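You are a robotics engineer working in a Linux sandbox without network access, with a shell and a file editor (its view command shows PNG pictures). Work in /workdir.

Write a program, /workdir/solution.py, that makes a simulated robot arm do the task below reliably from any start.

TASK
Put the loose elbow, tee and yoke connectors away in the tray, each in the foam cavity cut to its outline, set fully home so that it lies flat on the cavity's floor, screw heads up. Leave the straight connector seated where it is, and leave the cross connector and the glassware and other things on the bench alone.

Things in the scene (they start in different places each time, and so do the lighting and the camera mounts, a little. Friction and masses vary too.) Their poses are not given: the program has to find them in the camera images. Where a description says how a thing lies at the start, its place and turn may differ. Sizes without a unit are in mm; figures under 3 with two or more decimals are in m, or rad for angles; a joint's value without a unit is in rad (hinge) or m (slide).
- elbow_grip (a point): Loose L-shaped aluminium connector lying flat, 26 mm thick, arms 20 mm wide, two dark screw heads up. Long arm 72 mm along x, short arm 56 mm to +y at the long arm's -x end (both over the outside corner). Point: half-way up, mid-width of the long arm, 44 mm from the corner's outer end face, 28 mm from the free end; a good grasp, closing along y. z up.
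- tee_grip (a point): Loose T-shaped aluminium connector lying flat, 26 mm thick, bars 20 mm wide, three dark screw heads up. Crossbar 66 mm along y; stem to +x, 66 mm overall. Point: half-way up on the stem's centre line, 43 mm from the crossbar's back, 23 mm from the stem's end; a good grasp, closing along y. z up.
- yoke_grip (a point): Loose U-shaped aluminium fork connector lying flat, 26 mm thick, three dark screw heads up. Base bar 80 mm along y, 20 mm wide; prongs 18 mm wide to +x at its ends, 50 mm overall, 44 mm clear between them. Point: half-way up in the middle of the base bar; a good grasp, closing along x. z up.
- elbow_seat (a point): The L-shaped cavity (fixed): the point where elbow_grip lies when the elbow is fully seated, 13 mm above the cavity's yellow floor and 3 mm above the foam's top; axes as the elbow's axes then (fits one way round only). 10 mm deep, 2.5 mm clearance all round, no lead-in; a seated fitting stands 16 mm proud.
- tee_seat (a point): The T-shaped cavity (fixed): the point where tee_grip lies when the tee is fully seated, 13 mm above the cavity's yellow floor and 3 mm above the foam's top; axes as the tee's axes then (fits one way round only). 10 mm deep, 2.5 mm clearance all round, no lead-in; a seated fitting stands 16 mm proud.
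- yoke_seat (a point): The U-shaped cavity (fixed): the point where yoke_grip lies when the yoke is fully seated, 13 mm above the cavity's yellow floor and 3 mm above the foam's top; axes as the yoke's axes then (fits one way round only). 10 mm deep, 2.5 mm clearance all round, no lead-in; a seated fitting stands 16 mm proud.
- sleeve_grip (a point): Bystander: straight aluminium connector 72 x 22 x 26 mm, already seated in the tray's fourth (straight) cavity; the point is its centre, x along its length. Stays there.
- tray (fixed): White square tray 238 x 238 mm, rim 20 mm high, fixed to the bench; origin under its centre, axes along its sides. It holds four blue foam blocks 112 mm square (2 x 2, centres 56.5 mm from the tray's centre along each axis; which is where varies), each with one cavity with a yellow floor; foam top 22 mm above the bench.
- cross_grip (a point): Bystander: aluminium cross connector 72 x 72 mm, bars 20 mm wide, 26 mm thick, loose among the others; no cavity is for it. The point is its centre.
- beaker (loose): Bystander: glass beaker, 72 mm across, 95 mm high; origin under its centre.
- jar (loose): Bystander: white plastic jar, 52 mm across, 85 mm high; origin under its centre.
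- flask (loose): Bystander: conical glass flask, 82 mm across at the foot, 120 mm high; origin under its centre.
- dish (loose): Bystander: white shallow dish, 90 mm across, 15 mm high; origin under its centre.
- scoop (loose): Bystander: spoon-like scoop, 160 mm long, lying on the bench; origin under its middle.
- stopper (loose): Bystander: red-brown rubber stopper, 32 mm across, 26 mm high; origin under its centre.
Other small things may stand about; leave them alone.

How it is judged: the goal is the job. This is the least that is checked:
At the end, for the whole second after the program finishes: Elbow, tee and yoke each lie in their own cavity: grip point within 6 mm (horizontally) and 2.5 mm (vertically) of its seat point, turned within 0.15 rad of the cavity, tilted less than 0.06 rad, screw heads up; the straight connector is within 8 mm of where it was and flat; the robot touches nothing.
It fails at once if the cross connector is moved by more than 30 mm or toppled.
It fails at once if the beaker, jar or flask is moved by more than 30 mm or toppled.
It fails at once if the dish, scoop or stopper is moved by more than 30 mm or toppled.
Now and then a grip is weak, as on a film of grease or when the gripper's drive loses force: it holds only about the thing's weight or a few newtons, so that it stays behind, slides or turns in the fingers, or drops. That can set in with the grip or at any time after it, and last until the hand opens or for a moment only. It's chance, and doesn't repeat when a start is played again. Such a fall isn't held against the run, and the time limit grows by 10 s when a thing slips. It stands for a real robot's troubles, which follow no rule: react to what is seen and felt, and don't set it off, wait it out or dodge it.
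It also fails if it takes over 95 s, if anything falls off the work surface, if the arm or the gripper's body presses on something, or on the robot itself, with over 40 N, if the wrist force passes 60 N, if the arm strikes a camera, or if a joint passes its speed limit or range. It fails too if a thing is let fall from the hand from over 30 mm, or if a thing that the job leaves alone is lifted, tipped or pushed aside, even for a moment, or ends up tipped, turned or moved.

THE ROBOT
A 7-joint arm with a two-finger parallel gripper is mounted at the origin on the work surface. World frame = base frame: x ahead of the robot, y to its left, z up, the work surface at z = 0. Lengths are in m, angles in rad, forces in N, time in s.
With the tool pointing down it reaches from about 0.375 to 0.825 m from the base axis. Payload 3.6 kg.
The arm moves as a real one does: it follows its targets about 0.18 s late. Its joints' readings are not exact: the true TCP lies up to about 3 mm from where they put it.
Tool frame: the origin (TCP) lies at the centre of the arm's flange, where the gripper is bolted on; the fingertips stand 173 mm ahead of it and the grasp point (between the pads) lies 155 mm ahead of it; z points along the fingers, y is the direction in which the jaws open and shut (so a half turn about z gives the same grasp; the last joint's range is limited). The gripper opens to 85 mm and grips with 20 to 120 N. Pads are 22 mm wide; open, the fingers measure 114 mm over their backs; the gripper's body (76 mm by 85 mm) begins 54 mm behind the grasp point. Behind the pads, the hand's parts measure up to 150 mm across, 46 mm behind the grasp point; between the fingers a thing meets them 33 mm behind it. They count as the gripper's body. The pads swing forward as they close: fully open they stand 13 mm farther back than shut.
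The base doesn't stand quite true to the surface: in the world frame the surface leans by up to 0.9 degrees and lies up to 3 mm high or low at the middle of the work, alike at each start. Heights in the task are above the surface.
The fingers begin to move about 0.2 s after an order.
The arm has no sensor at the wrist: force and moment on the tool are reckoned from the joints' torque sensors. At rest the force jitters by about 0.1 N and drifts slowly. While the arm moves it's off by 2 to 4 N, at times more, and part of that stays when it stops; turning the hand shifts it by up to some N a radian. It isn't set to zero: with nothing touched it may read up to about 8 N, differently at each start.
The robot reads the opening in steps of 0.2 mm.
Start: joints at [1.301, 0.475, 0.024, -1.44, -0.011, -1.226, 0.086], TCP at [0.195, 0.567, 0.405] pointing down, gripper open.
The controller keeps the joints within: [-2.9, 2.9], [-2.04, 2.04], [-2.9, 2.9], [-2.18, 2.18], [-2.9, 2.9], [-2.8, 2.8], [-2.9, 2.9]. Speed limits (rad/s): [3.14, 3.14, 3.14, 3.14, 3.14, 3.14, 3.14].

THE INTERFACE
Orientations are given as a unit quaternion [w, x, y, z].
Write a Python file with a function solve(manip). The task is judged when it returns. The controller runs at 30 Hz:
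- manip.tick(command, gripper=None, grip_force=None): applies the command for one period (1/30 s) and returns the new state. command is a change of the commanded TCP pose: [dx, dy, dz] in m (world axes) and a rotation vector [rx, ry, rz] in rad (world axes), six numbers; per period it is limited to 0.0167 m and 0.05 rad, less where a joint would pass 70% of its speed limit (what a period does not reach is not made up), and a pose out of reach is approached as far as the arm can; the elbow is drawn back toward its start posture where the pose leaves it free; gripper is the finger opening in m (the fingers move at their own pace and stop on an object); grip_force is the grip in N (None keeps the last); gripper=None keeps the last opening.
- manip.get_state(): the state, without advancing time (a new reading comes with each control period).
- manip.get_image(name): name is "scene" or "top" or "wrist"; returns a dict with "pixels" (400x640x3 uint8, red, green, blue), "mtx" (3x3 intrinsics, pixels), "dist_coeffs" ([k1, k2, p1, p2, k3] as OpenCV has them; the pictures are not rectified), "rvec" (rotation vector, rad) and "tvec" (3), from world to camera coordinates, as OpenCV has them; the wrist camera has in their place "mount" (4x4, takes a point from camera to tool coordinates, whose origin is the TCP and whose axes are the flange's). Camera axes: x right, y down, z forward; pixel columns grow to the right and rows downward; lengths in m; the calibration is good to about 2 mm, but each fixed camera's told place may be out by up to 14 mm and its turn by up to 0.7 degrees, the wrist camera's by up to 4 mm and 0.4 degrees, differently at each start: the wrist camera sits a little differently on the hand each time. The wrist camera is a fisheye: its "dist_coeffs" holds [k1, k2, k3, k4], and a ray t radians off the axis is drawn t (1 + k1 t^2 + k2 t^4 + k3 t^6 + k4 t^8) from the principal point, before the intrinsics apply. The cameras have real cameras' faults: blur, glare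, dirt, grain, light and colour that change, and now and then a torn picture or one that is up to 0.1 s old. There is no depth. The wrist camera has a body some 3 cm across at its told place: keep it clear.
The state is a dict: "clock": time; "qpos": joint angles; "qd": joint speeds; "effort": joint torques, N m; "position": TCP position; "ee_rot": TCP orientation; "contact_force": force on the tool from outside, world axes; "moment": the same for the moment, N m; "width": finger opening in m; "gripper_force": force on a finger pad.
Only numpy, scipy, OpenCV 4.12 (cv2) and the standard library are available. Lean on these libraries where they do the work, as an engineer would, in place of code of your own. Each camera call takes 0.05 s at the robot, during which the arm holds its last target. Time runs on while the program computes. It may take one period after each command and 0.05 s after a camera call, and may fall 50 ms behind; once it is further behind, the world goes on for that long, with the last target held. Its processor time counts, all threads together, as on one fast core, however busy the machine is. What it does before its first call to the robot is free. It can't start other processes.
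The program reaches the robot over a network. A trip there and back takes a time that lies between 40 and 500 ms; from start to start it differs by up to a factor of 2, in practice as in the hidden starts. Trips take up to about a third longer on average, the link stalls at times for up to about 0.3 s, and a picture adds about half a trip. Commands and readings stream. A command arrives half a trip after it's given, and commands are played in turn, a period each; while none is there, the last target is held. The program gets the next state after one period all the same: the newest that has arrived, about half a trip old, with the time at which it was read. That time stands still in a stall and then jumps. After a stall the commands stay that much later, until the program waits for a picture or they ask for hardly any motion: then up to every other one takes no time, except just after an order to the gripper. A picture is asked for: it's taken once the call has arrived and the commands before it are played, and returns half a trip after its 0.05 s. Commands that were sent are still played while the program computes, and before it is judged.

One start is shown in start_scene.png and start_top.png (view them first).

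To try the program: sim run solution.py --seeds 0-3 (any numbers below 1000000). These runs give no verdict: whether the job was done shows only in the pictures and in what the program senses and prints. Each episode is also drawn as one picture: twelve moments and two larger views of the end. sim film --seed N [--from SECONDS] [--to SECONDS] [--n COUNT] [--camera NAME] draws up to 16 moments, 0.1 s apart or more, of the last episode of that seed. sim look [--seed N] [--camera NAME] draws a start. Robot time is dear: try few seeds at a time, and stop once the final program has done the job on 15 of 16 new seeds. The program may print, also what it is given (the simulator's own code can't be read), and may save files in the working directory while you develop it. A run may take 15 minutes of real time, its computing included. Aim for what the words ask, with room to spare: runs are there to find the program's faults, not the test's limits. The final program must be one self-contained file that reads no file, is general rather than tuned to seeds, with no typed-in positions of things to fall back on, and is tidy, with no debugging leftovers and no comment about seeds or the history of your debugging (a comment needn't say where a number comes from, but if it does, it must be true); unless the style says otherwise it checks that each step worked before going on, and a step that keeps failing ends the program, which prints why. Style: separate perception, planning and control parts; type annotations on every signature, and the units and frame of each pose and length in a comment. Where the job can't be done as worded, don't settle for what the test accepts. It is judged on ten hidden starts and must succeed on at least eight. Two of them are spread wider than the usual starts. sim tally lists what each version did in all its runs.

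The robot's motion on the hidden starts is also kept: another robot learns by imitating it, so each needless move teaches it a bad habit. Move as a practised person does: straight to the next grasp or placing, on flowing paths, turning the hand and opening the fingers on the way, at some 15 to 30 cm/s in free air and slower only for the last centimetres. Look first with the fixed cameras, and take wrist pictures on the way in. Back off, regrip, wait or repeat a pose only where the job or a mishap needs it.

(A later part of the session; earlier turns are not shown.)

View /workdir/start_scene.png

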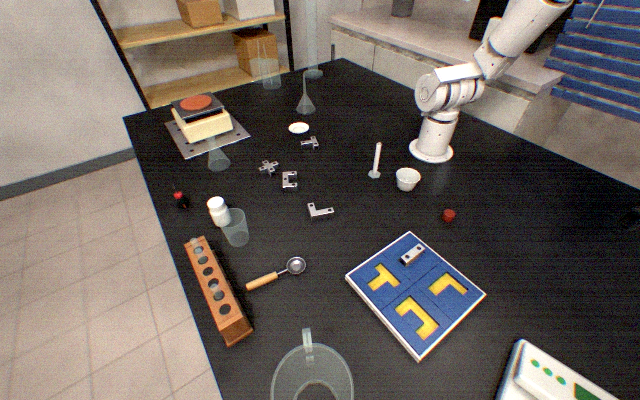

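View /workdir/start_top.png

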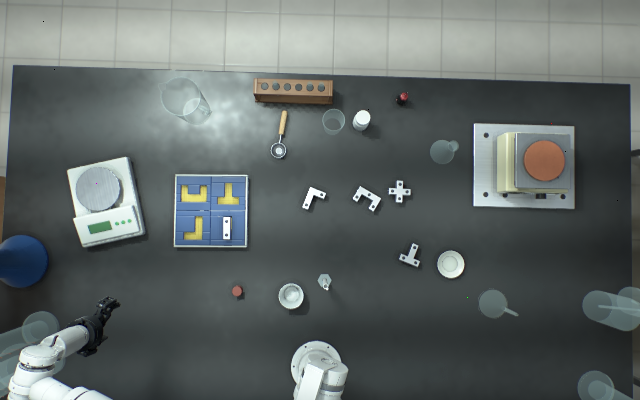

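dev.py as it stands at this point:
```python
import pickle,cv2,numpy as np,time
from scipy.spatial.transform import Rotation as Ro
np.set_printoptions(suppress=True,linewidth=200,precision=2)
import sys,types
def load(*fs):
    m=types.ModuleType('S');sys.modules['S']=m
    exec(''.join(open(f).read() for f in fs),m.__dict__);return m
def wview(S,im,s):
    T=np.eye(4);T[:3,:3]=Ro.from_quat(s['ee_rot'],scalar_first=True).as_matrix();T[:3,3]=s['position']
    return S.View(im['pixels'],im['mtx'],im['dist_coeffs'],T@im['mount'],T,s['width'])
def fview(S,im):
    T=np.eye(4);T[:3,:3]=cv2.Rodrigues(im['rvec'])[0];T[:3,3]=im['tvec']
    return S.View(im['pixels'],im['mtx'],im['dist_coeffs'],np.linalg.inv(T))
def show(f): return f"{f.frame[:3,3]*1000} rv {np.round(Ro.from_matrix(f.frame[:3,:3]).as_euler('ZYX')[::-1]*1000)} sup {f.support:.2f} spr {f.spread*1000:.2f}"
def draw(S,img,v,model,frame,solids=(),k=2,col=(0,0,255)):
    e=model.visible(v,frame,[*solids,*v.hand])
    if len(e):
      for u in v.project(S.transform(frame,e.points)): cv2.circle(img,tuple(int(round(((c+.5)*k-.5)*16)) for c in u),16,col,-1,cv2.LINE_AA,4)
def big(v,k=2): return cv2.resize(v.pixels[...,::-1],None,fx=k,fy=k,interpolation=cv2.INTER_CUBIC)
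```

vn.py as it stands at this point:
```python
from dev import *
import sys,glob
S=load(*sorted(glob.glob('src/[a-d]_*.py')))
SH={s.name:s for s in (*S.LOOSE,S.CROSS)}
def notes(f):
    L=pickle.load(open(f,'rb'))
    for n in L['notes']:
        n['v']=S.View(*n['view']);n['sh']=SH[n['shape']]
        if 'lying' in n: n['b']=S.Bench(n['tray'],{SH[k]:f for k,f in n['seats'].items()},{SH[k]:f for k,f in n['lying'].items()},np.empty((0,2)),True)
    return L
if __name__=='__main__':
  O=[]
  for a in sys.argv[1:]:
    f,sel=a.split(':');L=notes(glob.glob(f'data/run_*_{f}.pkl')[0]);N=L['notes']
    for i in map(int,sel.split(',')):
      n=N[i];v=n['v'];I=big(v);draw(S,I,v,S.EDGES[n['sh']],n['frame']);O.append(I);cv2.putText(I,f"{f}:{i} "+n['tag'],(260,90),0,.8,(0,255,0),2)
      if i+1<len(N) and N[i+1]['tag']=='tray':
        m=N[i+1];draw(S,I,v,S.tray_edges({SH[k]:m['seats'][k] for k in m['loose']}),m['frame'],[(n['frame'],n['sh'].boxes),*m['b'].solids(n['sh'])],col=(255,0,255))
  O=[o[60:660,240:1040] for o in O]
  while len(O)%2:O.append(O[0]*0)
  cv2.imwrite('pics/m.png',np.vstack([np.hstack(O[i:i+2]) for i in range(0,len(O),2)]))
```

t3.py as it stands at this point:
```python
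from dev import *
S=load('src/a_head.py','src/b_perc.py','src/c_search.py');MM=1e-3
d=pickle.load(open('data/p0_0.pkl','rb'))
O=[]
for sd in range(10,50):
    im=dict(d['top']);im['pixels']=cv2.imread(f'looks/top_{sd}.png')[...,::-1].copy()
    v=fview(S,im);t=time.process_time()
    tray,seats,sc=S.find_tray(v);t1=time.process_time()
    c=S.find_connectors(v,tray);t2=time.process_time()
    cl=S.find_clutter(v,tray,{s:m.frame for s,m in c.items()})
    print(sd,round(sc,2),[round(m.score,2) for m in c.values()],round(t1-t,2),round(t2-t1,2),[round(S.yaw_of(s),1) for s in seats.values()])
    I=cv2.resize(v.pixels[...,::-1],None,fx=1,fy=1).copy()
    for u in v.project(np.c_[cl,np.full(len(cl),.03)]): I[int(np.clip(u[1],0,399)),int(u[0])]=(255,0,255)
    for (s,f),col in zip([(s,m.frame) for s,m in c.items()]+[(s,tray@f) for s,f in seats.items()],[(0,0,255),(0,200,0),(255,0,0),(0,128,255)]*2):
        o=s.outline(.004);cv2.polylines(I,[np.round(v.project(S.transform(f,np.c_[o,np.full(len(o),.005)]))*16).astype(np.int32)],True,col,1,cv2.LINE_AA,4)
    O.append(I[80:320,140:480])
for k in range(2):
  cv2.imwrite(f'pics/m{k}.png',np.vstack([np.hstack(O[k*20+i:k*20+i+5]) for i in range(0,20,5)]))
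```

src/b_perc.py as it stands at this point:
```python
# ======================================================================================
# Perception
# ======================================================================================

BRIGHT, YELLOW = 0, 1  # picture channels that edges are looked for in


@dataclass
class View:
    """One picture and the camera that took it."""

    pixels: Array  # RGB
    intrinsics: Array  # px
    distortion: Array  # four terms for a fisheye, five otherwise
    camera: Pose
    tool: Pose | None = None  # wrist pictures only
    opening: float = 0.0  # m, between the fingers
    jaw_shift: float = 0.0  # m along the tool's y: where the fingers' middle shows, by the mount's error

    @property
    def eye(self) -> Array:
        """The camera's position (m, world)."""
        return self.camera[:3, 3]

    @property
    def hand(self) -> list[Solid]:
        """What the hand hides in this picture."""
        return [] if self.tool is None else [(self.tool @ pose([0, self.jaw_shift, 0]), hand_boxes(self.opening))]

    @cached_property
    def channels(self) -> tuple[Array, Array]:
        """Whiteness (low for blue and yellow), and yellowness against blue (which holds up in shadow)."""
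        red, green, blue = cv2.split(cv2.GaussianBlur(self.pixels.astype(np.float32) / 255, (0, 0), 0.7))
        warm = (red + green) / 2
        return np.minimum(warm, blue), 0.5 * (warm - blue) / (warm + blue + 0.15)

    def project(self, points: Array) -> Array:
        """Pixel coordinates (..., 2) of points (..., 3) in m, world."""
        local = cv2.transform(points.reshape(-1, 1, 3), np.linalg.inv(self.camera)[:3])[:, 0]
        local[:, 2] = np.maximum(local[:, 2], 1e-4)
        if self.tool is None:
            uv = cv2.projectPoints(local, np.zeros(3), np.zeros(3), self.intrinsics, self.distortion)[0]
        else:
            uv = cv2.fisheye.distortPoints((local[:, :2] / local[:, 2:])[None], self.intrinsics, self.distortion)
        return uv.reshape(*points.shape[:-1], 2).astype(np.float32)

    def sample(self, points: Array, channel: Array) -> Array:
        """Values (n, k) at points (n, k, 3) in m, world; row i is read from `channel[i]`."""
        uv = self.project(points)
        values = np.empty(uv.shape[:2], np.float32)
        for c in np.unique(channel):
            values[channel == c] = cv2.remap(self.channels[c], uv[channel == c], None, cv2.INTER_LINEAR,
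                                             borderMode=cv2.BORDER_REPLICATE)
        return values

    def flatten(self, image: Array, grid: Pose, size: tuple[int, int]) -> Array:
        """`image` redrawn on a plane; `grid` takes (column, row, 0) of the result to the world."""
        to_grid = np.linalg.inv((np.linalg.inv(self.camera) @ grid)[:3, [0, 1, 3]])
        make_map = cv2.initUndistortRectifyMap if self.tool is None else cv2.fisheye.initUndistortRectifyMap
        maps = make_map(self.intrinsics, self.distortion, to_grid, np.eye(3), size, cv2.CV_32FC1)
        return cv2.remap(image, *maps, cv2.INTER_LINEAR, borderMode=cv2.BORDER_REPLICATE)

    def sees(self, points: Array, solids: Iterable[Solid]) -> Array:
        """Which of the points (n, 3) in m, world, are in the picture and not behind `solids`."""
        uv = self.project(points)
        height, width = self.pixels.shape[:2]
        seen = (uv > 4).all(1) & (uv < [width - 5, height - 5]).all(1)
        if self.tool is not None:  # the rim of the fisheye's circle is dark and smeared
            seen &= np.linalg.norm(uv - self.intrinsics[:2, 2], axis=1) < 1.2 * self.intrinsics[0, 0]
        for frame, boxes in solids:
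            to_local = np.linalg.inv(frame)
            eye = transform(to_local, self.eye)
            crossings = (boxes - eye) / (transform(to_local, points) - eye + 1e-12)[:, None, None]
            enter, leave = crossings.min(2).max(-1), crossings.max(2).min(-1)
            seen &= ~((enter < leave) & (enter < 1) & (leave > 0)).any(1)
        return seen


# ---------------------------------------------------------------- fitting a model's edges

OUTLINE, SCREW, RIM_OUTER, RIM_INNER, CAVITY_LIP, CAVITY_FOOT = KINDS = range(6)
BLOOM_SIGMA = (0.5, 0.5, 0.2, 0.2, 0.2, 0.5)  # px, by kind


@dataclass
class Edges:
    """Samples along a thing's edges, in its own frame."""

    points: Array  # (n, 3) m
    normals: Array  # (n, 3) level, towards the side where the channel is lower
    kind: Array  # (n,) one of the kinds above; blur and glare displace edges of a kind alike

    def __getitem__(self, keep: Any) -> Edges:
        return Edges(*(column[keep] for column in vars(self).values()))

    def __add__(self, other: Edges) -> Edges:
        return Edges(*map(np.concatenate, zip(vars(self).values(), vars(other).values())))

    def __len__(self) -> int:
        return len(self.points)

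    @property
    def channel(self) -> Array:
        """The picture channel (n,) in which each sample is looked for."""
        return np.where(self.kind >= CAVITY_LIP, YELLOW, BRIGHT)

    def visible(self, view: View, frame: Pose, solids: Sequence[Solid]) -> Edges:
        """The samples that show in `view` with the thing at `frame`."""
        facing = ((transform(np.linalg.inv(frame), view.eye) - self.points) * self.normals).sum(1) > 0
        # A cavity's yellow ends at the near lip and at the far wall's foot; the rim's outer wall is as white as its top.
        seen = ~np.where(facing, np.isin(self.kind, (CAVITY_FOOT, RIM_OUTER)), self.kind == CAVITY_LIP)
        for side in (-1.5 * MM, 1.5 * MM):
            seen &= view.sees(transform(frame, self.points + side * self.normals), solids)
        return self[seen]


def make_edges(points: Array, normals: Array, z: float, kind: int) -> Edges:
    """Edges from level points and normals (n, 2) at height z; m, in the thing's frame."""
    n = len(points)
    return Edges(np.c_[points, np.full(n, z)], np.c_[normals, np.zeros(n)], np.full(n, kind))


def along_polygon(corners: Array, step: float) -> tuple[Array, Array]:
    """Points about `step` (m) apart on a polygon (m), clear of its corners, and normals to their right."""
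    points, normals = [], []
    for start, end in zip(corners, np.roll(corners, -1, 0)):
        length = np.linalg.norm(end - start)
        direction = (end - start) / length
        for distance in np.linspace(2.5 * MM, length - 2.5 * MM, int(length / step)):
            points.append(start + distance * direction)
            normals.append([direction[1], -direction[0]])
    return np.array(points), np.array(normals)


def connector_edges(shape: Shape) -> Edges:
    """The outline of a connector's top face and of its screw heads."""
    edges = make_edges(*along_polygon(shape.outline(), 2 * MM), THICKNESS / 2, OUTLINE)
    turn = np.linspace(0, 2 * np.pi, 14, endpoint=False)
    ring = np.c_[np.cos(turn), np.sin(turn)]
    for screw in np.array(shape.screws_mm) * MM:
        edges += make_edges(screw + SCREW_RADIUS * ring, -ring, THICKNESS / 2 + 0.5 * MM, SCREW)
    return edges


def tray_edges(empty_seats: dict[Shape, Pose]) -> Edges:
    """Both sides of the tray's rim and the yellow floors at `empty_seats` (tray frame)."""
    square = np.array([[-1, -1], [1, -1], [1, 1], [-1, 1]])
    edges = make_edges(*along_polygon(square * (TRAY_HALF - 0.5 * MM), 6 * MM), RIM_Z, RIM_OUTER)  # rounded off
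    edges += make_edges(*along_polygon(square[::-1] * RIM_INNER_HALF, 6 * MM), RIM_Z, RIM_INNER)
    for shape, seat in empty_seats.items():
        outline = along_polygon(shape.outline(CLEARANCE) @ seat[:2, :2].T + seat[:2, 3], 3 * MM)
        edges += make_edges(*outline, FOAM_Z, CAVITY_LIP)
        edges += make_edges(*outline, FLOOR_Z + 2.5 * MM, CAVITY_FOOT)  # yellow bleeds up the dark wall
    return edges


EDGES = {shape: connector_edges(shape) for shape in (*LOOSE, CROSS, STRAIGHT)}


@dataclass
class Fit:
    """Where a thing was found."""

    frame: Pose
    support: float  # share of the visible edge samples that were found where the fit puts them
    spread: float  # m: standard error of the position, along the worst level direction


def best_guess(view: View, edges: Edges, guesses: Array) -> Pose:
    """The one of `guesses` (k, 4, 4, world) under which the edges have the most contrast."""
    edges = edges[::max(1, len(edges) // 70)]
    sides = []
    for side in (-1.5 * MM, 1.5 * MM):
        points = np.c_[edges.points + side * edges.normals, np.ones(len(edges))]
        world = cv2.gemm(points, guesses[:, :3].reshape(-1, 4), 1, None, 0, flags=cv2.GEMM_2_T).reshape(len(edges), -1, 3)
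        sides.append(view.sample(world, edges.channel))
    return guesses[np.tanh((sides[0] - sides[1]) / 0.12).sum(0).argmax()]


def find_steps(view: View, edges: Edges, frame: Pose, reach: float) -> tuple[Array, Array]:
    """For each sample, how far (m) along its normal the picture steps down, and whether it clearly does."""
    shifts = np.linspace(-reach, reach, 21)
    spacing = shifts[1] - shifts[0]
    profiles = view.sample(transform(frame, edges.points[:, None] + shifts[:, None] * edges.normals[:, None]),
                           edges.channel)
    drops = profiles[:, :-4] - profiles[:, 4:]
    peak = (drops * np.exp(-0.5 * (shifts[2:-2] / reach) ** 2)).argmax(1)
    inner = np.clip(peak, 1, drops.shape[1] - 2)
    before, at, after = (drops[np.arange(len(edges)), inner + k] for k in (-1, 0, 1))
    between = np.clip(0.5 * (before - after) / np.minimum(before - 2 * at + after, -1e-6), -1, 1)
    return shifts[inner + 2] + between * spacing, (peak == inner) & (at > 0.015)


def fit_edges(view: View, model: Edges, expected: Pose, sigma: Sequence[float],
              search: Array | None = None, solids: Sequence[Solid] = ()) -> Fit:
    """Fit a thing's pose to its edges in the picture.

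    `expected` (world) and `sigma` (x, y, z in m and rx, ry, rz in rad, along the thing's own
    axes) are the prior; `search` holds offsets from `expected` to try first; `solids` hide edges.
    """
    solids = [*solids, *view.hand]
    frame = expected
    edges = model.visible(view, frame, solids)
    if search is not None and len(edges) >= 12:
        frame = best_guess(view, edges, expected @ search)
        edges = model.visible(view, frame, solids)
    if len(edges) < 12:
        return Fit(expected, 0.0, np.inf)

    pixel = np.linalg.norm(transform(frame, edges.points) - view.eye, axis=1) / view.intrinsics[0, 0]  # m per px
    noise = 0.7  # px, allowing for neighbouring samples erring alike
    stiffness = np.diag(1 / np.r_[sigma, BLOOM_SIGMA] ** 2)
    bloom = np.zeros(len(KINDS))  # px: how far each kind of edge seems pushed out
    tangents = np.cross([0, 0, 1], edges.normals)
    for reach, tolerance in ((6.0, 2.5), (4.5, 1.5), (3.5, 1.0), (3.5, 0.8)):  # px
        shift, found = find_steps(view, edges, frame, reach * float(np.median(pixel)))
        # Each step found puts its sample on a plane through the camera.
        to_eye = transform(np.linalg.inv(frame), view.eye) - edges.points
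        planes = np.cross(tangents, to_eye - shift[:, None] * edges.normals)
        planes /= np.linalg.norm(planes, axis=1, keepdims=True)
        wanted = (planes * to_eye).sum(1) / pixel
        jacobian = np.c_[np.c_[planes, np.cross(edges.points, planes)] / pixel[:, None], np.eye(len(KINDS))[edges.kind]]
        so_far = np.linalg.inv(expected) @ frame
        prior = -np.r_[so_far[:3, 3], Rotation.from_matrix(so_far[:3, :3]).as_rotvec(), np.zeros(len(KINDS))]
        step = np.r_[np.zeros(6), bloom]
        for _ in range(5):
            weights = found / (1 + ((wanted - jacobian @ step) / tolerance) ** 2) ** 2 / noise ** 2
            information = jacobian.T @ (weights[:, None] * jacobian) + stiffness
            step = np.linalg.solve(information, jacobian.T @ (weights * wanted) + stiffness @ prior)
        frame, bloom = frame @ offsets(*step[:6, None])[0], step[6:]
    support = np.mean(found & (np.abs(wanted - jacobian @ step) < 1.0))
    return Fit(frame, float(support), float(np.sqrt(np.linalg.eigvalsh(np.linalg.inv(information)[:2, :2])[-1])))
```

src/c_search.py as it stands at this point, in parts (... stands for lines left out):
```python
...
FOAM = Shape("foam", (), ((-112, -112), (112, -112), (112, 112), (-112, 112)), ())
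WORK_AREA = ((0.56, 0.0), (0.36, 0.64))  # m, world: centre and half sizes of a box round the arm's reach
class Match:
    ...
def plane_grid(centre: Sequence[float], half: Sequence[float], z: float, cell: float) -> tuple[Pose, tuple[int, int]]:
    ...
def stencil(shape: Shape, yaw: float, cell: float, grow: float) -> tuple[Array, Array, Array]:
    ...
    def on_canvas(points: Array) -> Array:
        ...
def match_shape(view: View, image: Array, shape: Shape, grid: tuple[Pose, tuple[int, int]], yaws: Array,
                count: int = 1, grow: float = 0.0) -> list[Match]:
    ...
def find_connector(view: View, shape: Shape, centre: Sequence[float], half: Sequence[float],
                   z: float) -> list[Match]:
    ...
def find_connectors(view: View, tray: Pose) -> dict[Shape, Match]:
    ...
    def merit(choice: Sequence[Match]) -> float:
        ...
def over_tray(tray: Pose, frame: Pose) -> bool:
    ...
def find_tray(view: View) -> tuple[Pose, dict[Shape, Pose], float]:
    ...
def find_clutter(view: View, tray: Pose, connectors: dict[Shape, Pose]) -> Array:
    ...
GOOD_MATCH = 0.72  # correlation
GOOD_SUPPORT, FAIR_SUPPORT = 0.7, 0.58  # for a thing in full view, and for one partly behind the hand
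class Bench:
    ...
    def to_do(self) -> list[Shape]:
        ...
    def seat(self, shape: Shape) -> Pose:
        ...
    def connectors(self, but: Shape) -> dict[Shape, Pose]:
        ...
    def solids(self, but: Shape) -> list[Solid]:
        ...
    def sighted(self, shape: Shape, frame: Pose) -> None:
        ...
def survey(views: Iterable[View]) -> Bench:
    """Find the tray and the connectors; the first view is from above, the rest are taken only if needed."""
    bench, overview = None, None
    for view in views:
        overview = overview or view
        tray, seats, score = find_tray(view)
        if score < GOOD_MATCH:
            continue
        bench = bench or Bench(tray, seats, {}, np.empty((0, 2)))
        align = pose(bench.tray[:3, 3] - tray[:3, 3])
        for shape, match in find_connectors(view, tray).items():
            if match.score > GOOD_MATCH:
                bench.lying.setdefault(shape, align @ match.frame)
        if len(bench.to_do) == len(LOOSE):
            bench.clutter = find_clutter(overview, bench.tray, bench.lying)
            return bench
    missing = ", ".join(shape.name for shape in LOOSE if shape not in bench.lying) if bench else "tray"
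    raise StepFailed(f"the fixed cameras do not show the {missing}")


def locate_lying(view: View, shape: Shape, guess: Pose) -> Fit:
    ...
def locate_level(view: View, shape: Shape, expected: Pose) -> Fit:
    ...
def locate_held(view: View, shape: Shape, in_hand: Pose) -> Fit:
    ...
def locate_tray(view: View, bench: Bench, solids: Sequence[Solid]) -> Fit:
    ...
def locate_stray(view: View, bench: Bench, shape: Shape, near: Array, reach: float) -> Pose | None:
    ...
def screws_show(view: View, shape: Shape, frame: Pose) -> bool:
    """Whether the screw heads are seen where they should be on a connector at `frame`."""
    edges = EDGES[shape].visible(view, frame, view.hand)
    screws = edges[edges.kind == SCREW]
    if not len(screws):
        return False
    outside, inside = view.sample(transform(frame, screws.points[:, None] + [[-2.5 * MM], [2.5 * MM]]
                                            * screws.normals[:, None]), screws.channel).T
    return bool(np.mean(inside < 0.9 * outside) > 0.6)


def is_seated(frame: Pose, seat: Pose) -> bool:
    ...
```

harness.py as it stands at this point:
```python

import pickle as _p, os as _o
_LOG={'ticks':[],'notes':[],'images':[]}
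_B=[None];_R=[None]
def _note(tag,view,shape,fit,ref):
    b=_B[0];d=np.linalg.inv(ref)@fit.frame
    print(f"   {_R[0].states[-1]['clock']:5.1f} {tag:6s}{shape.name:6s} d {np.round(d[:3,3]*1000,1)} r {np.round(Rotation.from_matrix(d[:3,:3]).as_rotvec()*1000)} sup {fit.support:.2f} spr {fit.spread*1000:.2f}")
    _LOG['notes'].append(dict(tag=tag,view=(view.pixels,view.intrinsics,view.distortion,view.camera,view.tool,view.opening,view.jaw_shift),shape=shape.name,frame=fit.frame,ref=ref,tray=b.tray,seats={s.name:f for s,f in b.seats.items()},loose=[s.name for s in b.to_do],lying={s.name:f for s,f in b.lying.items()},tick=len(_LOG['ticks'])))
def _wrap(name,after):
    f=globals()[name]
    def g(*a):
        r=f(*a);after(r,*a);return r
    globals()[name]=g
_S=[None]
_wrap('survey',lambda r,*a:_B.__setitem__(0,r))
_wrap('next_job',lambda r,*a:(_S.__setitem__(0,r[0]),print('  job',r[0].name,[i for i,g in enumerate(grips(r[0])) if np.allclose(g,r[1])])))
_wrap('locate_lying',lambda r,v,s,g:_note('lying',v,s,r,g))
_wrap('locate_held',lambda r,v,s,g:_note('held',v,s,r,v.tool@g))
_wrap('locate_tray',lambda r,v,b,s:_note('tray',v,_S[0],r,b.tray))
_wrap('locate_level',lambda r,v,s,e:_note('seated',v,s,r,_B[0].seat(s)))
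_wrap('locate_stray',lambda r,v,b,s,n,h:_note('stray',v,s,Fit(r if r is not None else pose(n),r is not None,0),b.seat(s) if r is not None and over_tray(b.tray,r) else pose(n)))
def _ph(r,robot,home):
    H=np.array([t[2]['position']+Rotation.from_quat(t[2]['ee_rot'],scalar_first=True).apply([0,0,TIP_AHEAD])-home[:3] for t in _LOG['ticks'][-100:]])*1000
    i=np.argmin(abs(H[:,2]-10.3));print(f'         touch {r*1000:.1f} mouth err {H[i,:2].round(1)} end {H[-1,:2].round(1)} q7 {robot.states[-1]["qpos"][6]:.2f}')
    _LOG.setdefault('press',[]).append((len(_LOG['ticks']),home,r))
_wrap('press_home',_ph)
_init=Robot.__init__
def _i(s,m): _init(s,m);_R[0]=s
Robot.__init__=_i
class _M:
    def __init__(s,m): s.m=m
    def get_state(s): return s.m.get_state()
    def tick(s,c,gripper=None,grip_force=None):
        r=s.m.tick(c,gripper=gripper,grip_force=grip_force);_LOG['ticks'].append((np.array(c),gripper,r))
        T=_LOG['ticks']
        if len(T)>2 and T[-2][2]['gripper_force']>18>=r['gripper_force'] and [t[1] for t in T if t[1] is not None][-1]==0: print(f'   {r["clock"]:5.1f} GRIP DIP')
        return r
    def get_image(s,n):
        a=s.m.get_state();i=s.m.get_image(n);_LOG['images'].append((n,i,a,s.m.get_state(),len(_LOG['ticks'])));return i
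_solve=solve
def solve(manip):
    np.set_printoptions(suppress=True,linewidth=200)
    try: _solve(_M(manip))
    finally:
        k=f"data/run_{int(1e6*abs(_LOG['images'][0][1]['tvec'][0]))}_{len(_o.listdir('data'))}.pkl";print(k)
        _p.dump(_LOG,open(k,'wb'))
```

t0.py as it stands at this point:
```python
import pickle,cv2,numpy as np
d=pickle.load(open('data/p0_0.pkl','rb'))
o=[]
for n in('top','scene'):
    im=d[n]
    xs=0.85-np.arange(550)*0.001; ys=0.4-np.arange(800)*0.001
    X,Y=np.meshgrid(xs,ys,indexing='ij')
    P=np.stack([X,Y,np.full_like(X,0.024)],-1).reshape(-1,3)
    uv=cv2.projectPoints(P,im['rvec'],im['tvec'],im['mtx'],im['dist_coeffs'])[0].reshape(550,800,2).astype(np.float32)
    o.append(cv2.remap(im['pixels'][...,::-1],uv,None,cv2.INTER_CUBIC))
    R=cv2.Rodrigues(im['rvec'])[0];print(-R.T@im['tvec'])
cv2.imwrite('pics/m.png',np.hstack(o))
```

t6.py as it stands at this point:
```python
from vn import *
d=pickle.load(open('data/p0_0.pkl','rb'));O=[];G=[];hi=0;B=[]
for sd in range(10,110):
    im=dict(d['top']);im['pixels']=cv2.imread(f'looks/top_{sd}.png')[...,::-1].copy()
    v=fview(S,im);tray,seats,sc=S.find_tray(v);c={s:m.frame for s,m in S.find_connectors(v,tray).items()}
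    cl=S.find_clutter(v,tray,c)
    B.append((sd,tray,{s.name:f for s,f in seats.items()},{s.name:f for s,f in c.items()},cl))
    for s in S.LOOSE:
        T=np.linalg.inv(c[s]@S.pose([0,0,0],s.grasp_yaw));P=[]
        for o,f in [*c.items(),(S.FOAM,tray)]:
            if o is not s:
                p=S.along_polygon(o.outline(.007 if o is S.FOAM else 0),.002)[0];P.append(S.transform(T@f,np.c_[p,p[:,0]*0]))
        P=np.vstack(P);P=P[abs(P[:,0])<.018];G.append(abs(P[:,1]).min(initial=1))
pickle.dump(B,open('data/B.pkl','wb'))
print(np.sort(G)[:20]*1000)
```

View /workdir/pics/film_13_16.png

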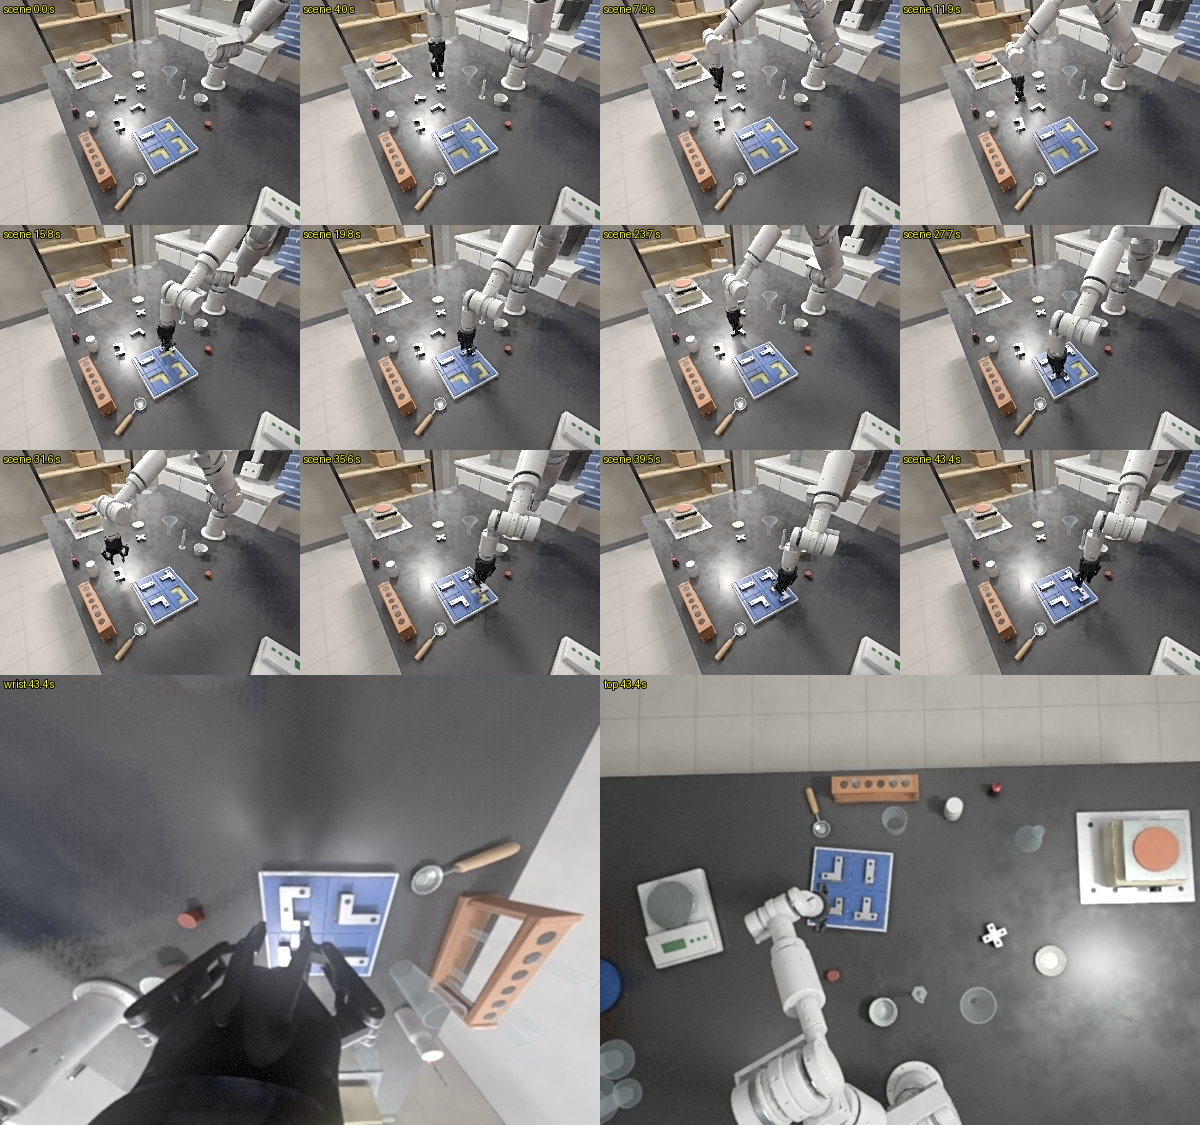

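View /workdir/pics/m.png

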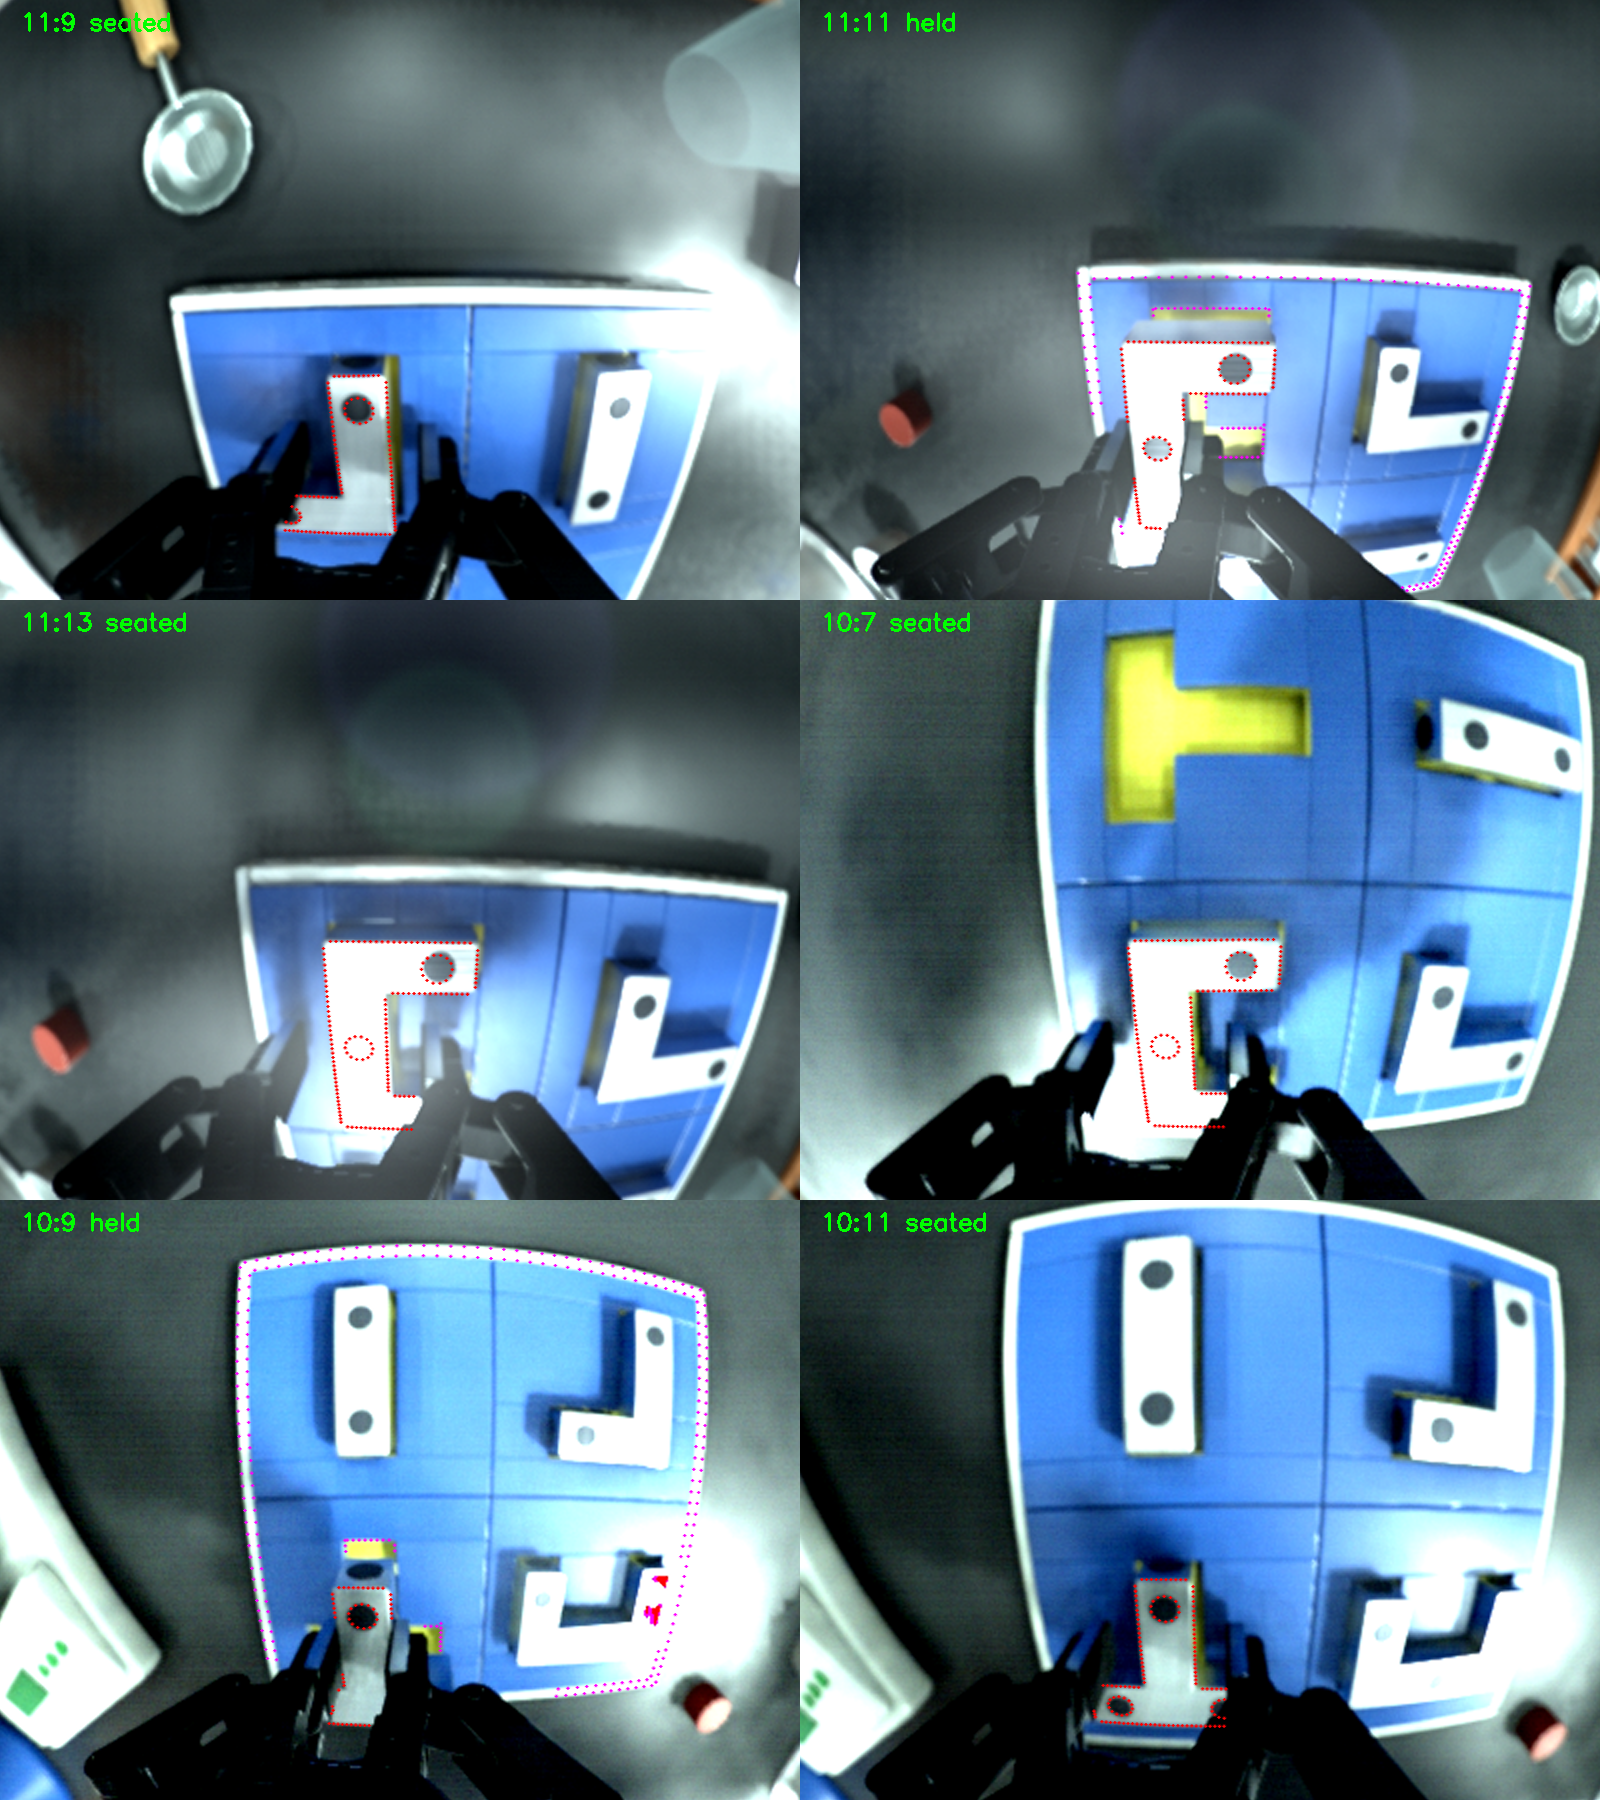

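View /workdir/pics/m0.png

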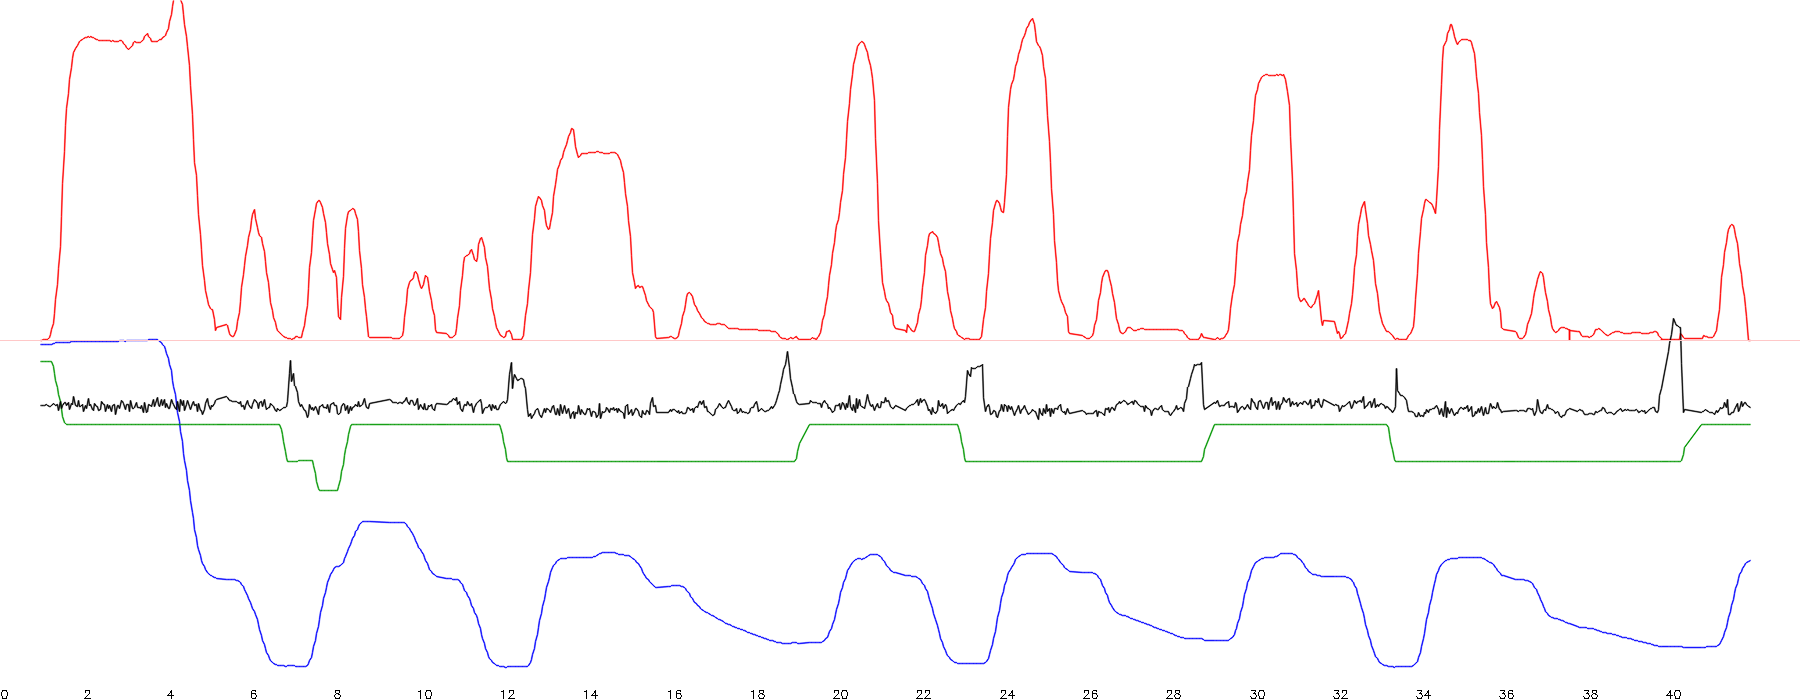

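```bash
cd /workdir; cat > t14.py <<'E'
from dev import *
import glob
A=[]
for f in glob.glob('data/run_*.pkl'):
    for j,i in enumerate(pickle.load(open(f,'rb'))['images']): A.append((f[-7:]+str(j),i[1]['pixels']))
for f in glob.glob('looks/*.png'): A.append((f,cv2.imread(f)[...,::-1]))
R=[]
for n,p in A:
    g=cv2.blur(p[...,1].astype(np.float32),(5,1));gx=np.diff(g,axis=1);d=np.abs(np.diff(gx,axis=0)).mean(1)
    r=d[3:-3]/np.maximum(d[1:-5],d[5:-1]);k=r.argmax();R.append((r[k],k+3,n,p))
R.sort(key=lambda r:-r[0]);print(len(R),[(round(float(r[0]),2),int(r[1]),r[2]) for r in R[:8]])
cv2.imwrite('pics/m.png',np.vstack([np.hstack([r[3][...,::-1] for r in R[i:i+2]]) for i in (0,2)]))
E
python3 t14.py
```

View /workdir/pics/m.png

```text
225 [(3.31, 79, 'looks/top_19.png'), (3.23, 21, 'looks/top_56.png'), (2.95, 132, 'looks/top_26.png'), (2.81, 21, 'looks/top_103.png'), (2.72, 21, 'looks/top_17.png'), (2.66, 194, '2_6.pkl6'), (2.65, 21, 'looks/top_105.png'), (2.58, 189, 'looks/top_57.png')]
```

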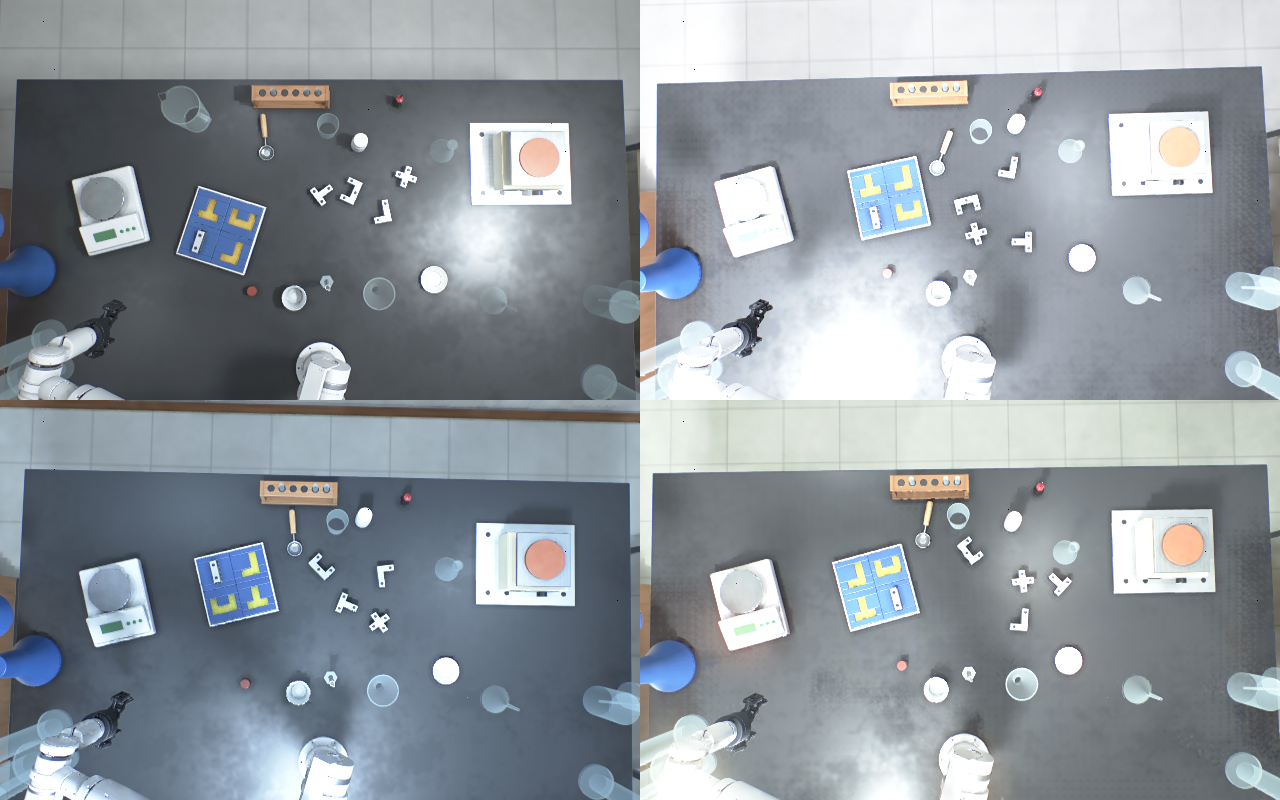

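```bash
cd /workdir; python3 - <<'E'
s=open('src/b_perc.py').read()
s=s.replace("""    support = np.mean(found & (np.abs(wanted - jacobian @ step) < 1.0))
""","""    agrees = found & (np.abs(wanted - jacobian @ step) < 1.0)
    excused = ~agrees & washed_out(view, edges, frame)
    support = agrees.sum() / max(len(edges) - excused.sum(), 0.6 * len(edges))
""")
s=s.replace("""def fit_edges(""","""def washed_out(view: View, edges: Edges, frame: Pose) -> Array:
    \"\"\"Which samples lie in glare, white on both sides.\"\"\"
    sides = edges.points[:, None] + [[-2 * MM], [2 * MM]] * edges.normals[:, None]
    return view.sample(transform(frame, sides), np.full(len(edges), BRIGHT)).min(1) > 0.88


def fit_edges(""")
s=s.replace("# share of the visible edge samples that were found where the fit puts them\n    spread: float  # m: standard error of the position, along the worst level direction\n","# share of the visible edge samples that were found where the fit puts them\n")
s=s.replace("return Fit(expected, 0.0, np.inf)","return Fit(expected, 0.0)")
s=s.replace("return Fit(frame, float(support), float(np.sqrt(np.linalg.eigvalsh(np.linalg.inv(information)[:2, :2])[-1])))","return Fit(frame, float(support))")
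open('src/b_perc.py','w').write(s)

s=open('src/c_search.py').read()
s=s.replace("""        if score < GOOD_MATCH:
            continue
        bench = bench or Bench(tray, seats, {}, np.empty((0, 2)))
        align""","""        if score > GOOD_MATCH:
            bench = bench or Bench(tray, seats, {}, np.empty((0, 2)))
        elif bench:
            tray = bench.tray
        else:
            continue
        align""")
s=s.replace("""    screws = edges[edges.kind == SCREW]
""","""    screws = edges[(edges.kind == SCREW) & ~washed_out(view, edges, frame)] if len(edges) else edges
""")
open('src/c_search.py','w').write(s)
s=open('harness.py').read().replace(" spr {fit.spread*1000:.2f}","").replace("r is not None,0)","r is not None)");open('harness.py','w').write(s)
E
for s in $(seq 10 49); do f=$(sim look --seed $s --camera scene | awk '{print $2}'); mv $f looks/scene_$s.png; done
cat > t15.py <<'E'
from vn import *
d=pickle.load(open('data/p0_0.pkl','rb'));B={b[0]:b for b in pickle.load(open('data/B.pkl','rb'))}
for sd in range(10,50):
    im=dict(d['scene']);im['pixels']=cv2.imread(f'looks/scene_{sd}.png')[...,::-1].copy()
    v=fview(S,im);tray,seats,sc=S.find_tray(v);c=S.find_connectors(v,tray);_,t0,s0,c0,_=B[sd]
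    same=all(np.allclose(seats[s],s0[s.name],atol=.01) for s in seats)
    print(sd,round(sc,2),same,[(round(m.score,2),int(np.linalg.norm((np.linalg.inv(tray)@m.frame-np.linalg.inv(t0)@c0[s.name])[:2,3])*1000),round(S.wrap(S.yaw_of(m.frame)-S.yaw_of(c0[s.name])),1)) for s,m in list(c.items())[:3]])
E
OMP_NUM_THREADS=1 python3 t15.py | sed 's/np.float64//g'
```

```text
10 0.91 True [(0.88, 18, 0.0), (0.81, 22, 0.0), (0.83, 13, 0.0)]
11 0.85 True [(0.88, 49, -0.1), (0.87, 41, -0.0), (0.84, 28, -0.1)]
12 0.85 True [(0.81, 64, -0.1), (0.86, 41, -0.1), (0.62, 591, 1.0)]
13 0.85 True [(0.86, 55, 0.1), (0.88, 40, 0.1), (0.82, 42, 0.1)]
14 0.89 True [(0.85, 31, 0.1), (0.89, 13, -0.1), (0.83, 21, -0.1)]
15 0.91 True [(0.9, 12, 0.1), (0.86, 18, 0.0), (0.93, 10, 0.0)]
16 0.85 True [(0.84, 28, -0.1), (0.87, 46, 0.0), (0.63, 384, -1.4)]
17 0.91 True [(0.93, 24, 0.1), (0.89, 34, 0.1), (0.88, 39, 0.1)]
18 0.88 True [(0.84, 54, 0.1), (0.8, 42, 0.0), (0.8, 27, 0.1)]
19 0.87 True [(0.86, 37, -0.1), (0.85, 15, 0.1), (0.83, 23, 0.0)]
20 0.88 True [(0.85, 18, 0.0), (0.87, 35, 0.0), (0.85, 31, 0.1)]
21 0.91 True [(0.91, 21, 0.0), (0.91, 16, 0.1), (0.82, 31, 0.1)]
22 0.81 True [(0.83, 35, 0.0), (0.81, 20, 0.0), (0.7, 60, -0.1)]
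23 0.82 True [(0.84, 63, 0.0), (0.87, 8, 0.0), (0.7, 53, -0.1)]
24 0.91 True [(0.84, 41, 0.0), (0.83, 42, 0.0), (0.82, 27, 0.0)]
25 0.84 True [(0.85, 34, -0.1), (0.87, 10, -0.1), (0.71, 59, -0.1)]
26 0.91 True [(0.88, 37, 0.1), (0.87, 25, 0.1), (0.87, 18, 0.0)]
27 0.83 True [(0.85, 28, 0.0), (0.84, 47, 0.0), (0.83, 33, 0.0)]
28 0.87 True [(0.84, 37, 0.1), (0.92, 15, 0.0), (0.82, 30, -0.1)]
29 0.81 True [(0.84, 46, 0.0), (0.82, 83, -0.1), (0.68, 77, 0.0)]
30 0.88 True [(0.88, 28, 0.0), (0.88, 29, -0.1), (0.86, 20, 0.0)]
31 0.64 True [(0.89, 9, 0.1), (0.85, 14, 0.1), (0.82, 19, 0.1)]
32 0.87 True [(0.86, 35, 0.0), (0.93, 22, 0.0), (0.76, 48, 0.1)]
33 0.83 True [(0.84, 36, -0.1), (0.82, 77, 0.1), (0.73, 51, 0.1)]
34 0.88 True [(0.88, 18, -0.1), (0.9, 16, -0.1), (0.89, 6, 0.0)]
35 0.58 True [(0.9, 40, 0.1), (0.89, 40, 0.0), (0.82, 56, 0.0)]
36 0.85 True [(0.85, 57, 0.0), (0.84, 66, 0.0), (0.8, 31, 0.0)]
37 0.9 True [(0.84, 61, 0.1), (0.88, 38, 0.1), (0.73, 71, 0.0)]
38 0.88 True [(0.9, 15, 0.0), (0.82, 40, 0.1), (0.86, 23, 0.1)]
39 0.88 True [(0.9, 8, 0.1), (0.83, 43, 0.1), (0.81, 20, 0.0)]
40 0.91 True [(0.84, 64, 0.0), (0.88, 41, -0.1), (0.79, 38, 0.0)]
41 0.91 True [(0.91, 20, -0.1), (0.9, 23, 0.0), (0.81, 35, 0.0)]
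42 0.89 True [(0.92, 11, 0.0), (0.88, 16, -0.1), (0.87, 14, 0.0)]
43 0.88 True [(0.87, 36, 0.0), (0.75, 62, 0.1), (0.84, 15, 0.0)]
44 0.86 True [(0.86, 37, 0.0), (0.77, 72, -0.1), (0.73, 43, 0.0)]
45 0.89 True [(0.84, 46, -0.1), (0.85, 61, 0.0), (0.84, 16, -0.1)]
46 0.88 True [(0.9, 26, -0.1), (0.84, 51, -0.1), (0.81, 28, -0.1)]
47 0.84 True [(0.89, 27, 0.0), (0.83, 54, -0.1), (0.82, 29, -0.1)]
48 0.81 True [(0.83, 28, 0.1), (0.82, 42, 0.0), (0.78, 30, -0.0)]
49 0.85 True [(0.85, 37, -0.1), (0.83, 67, 0.0), (0.8, 31, -0.1)]
```

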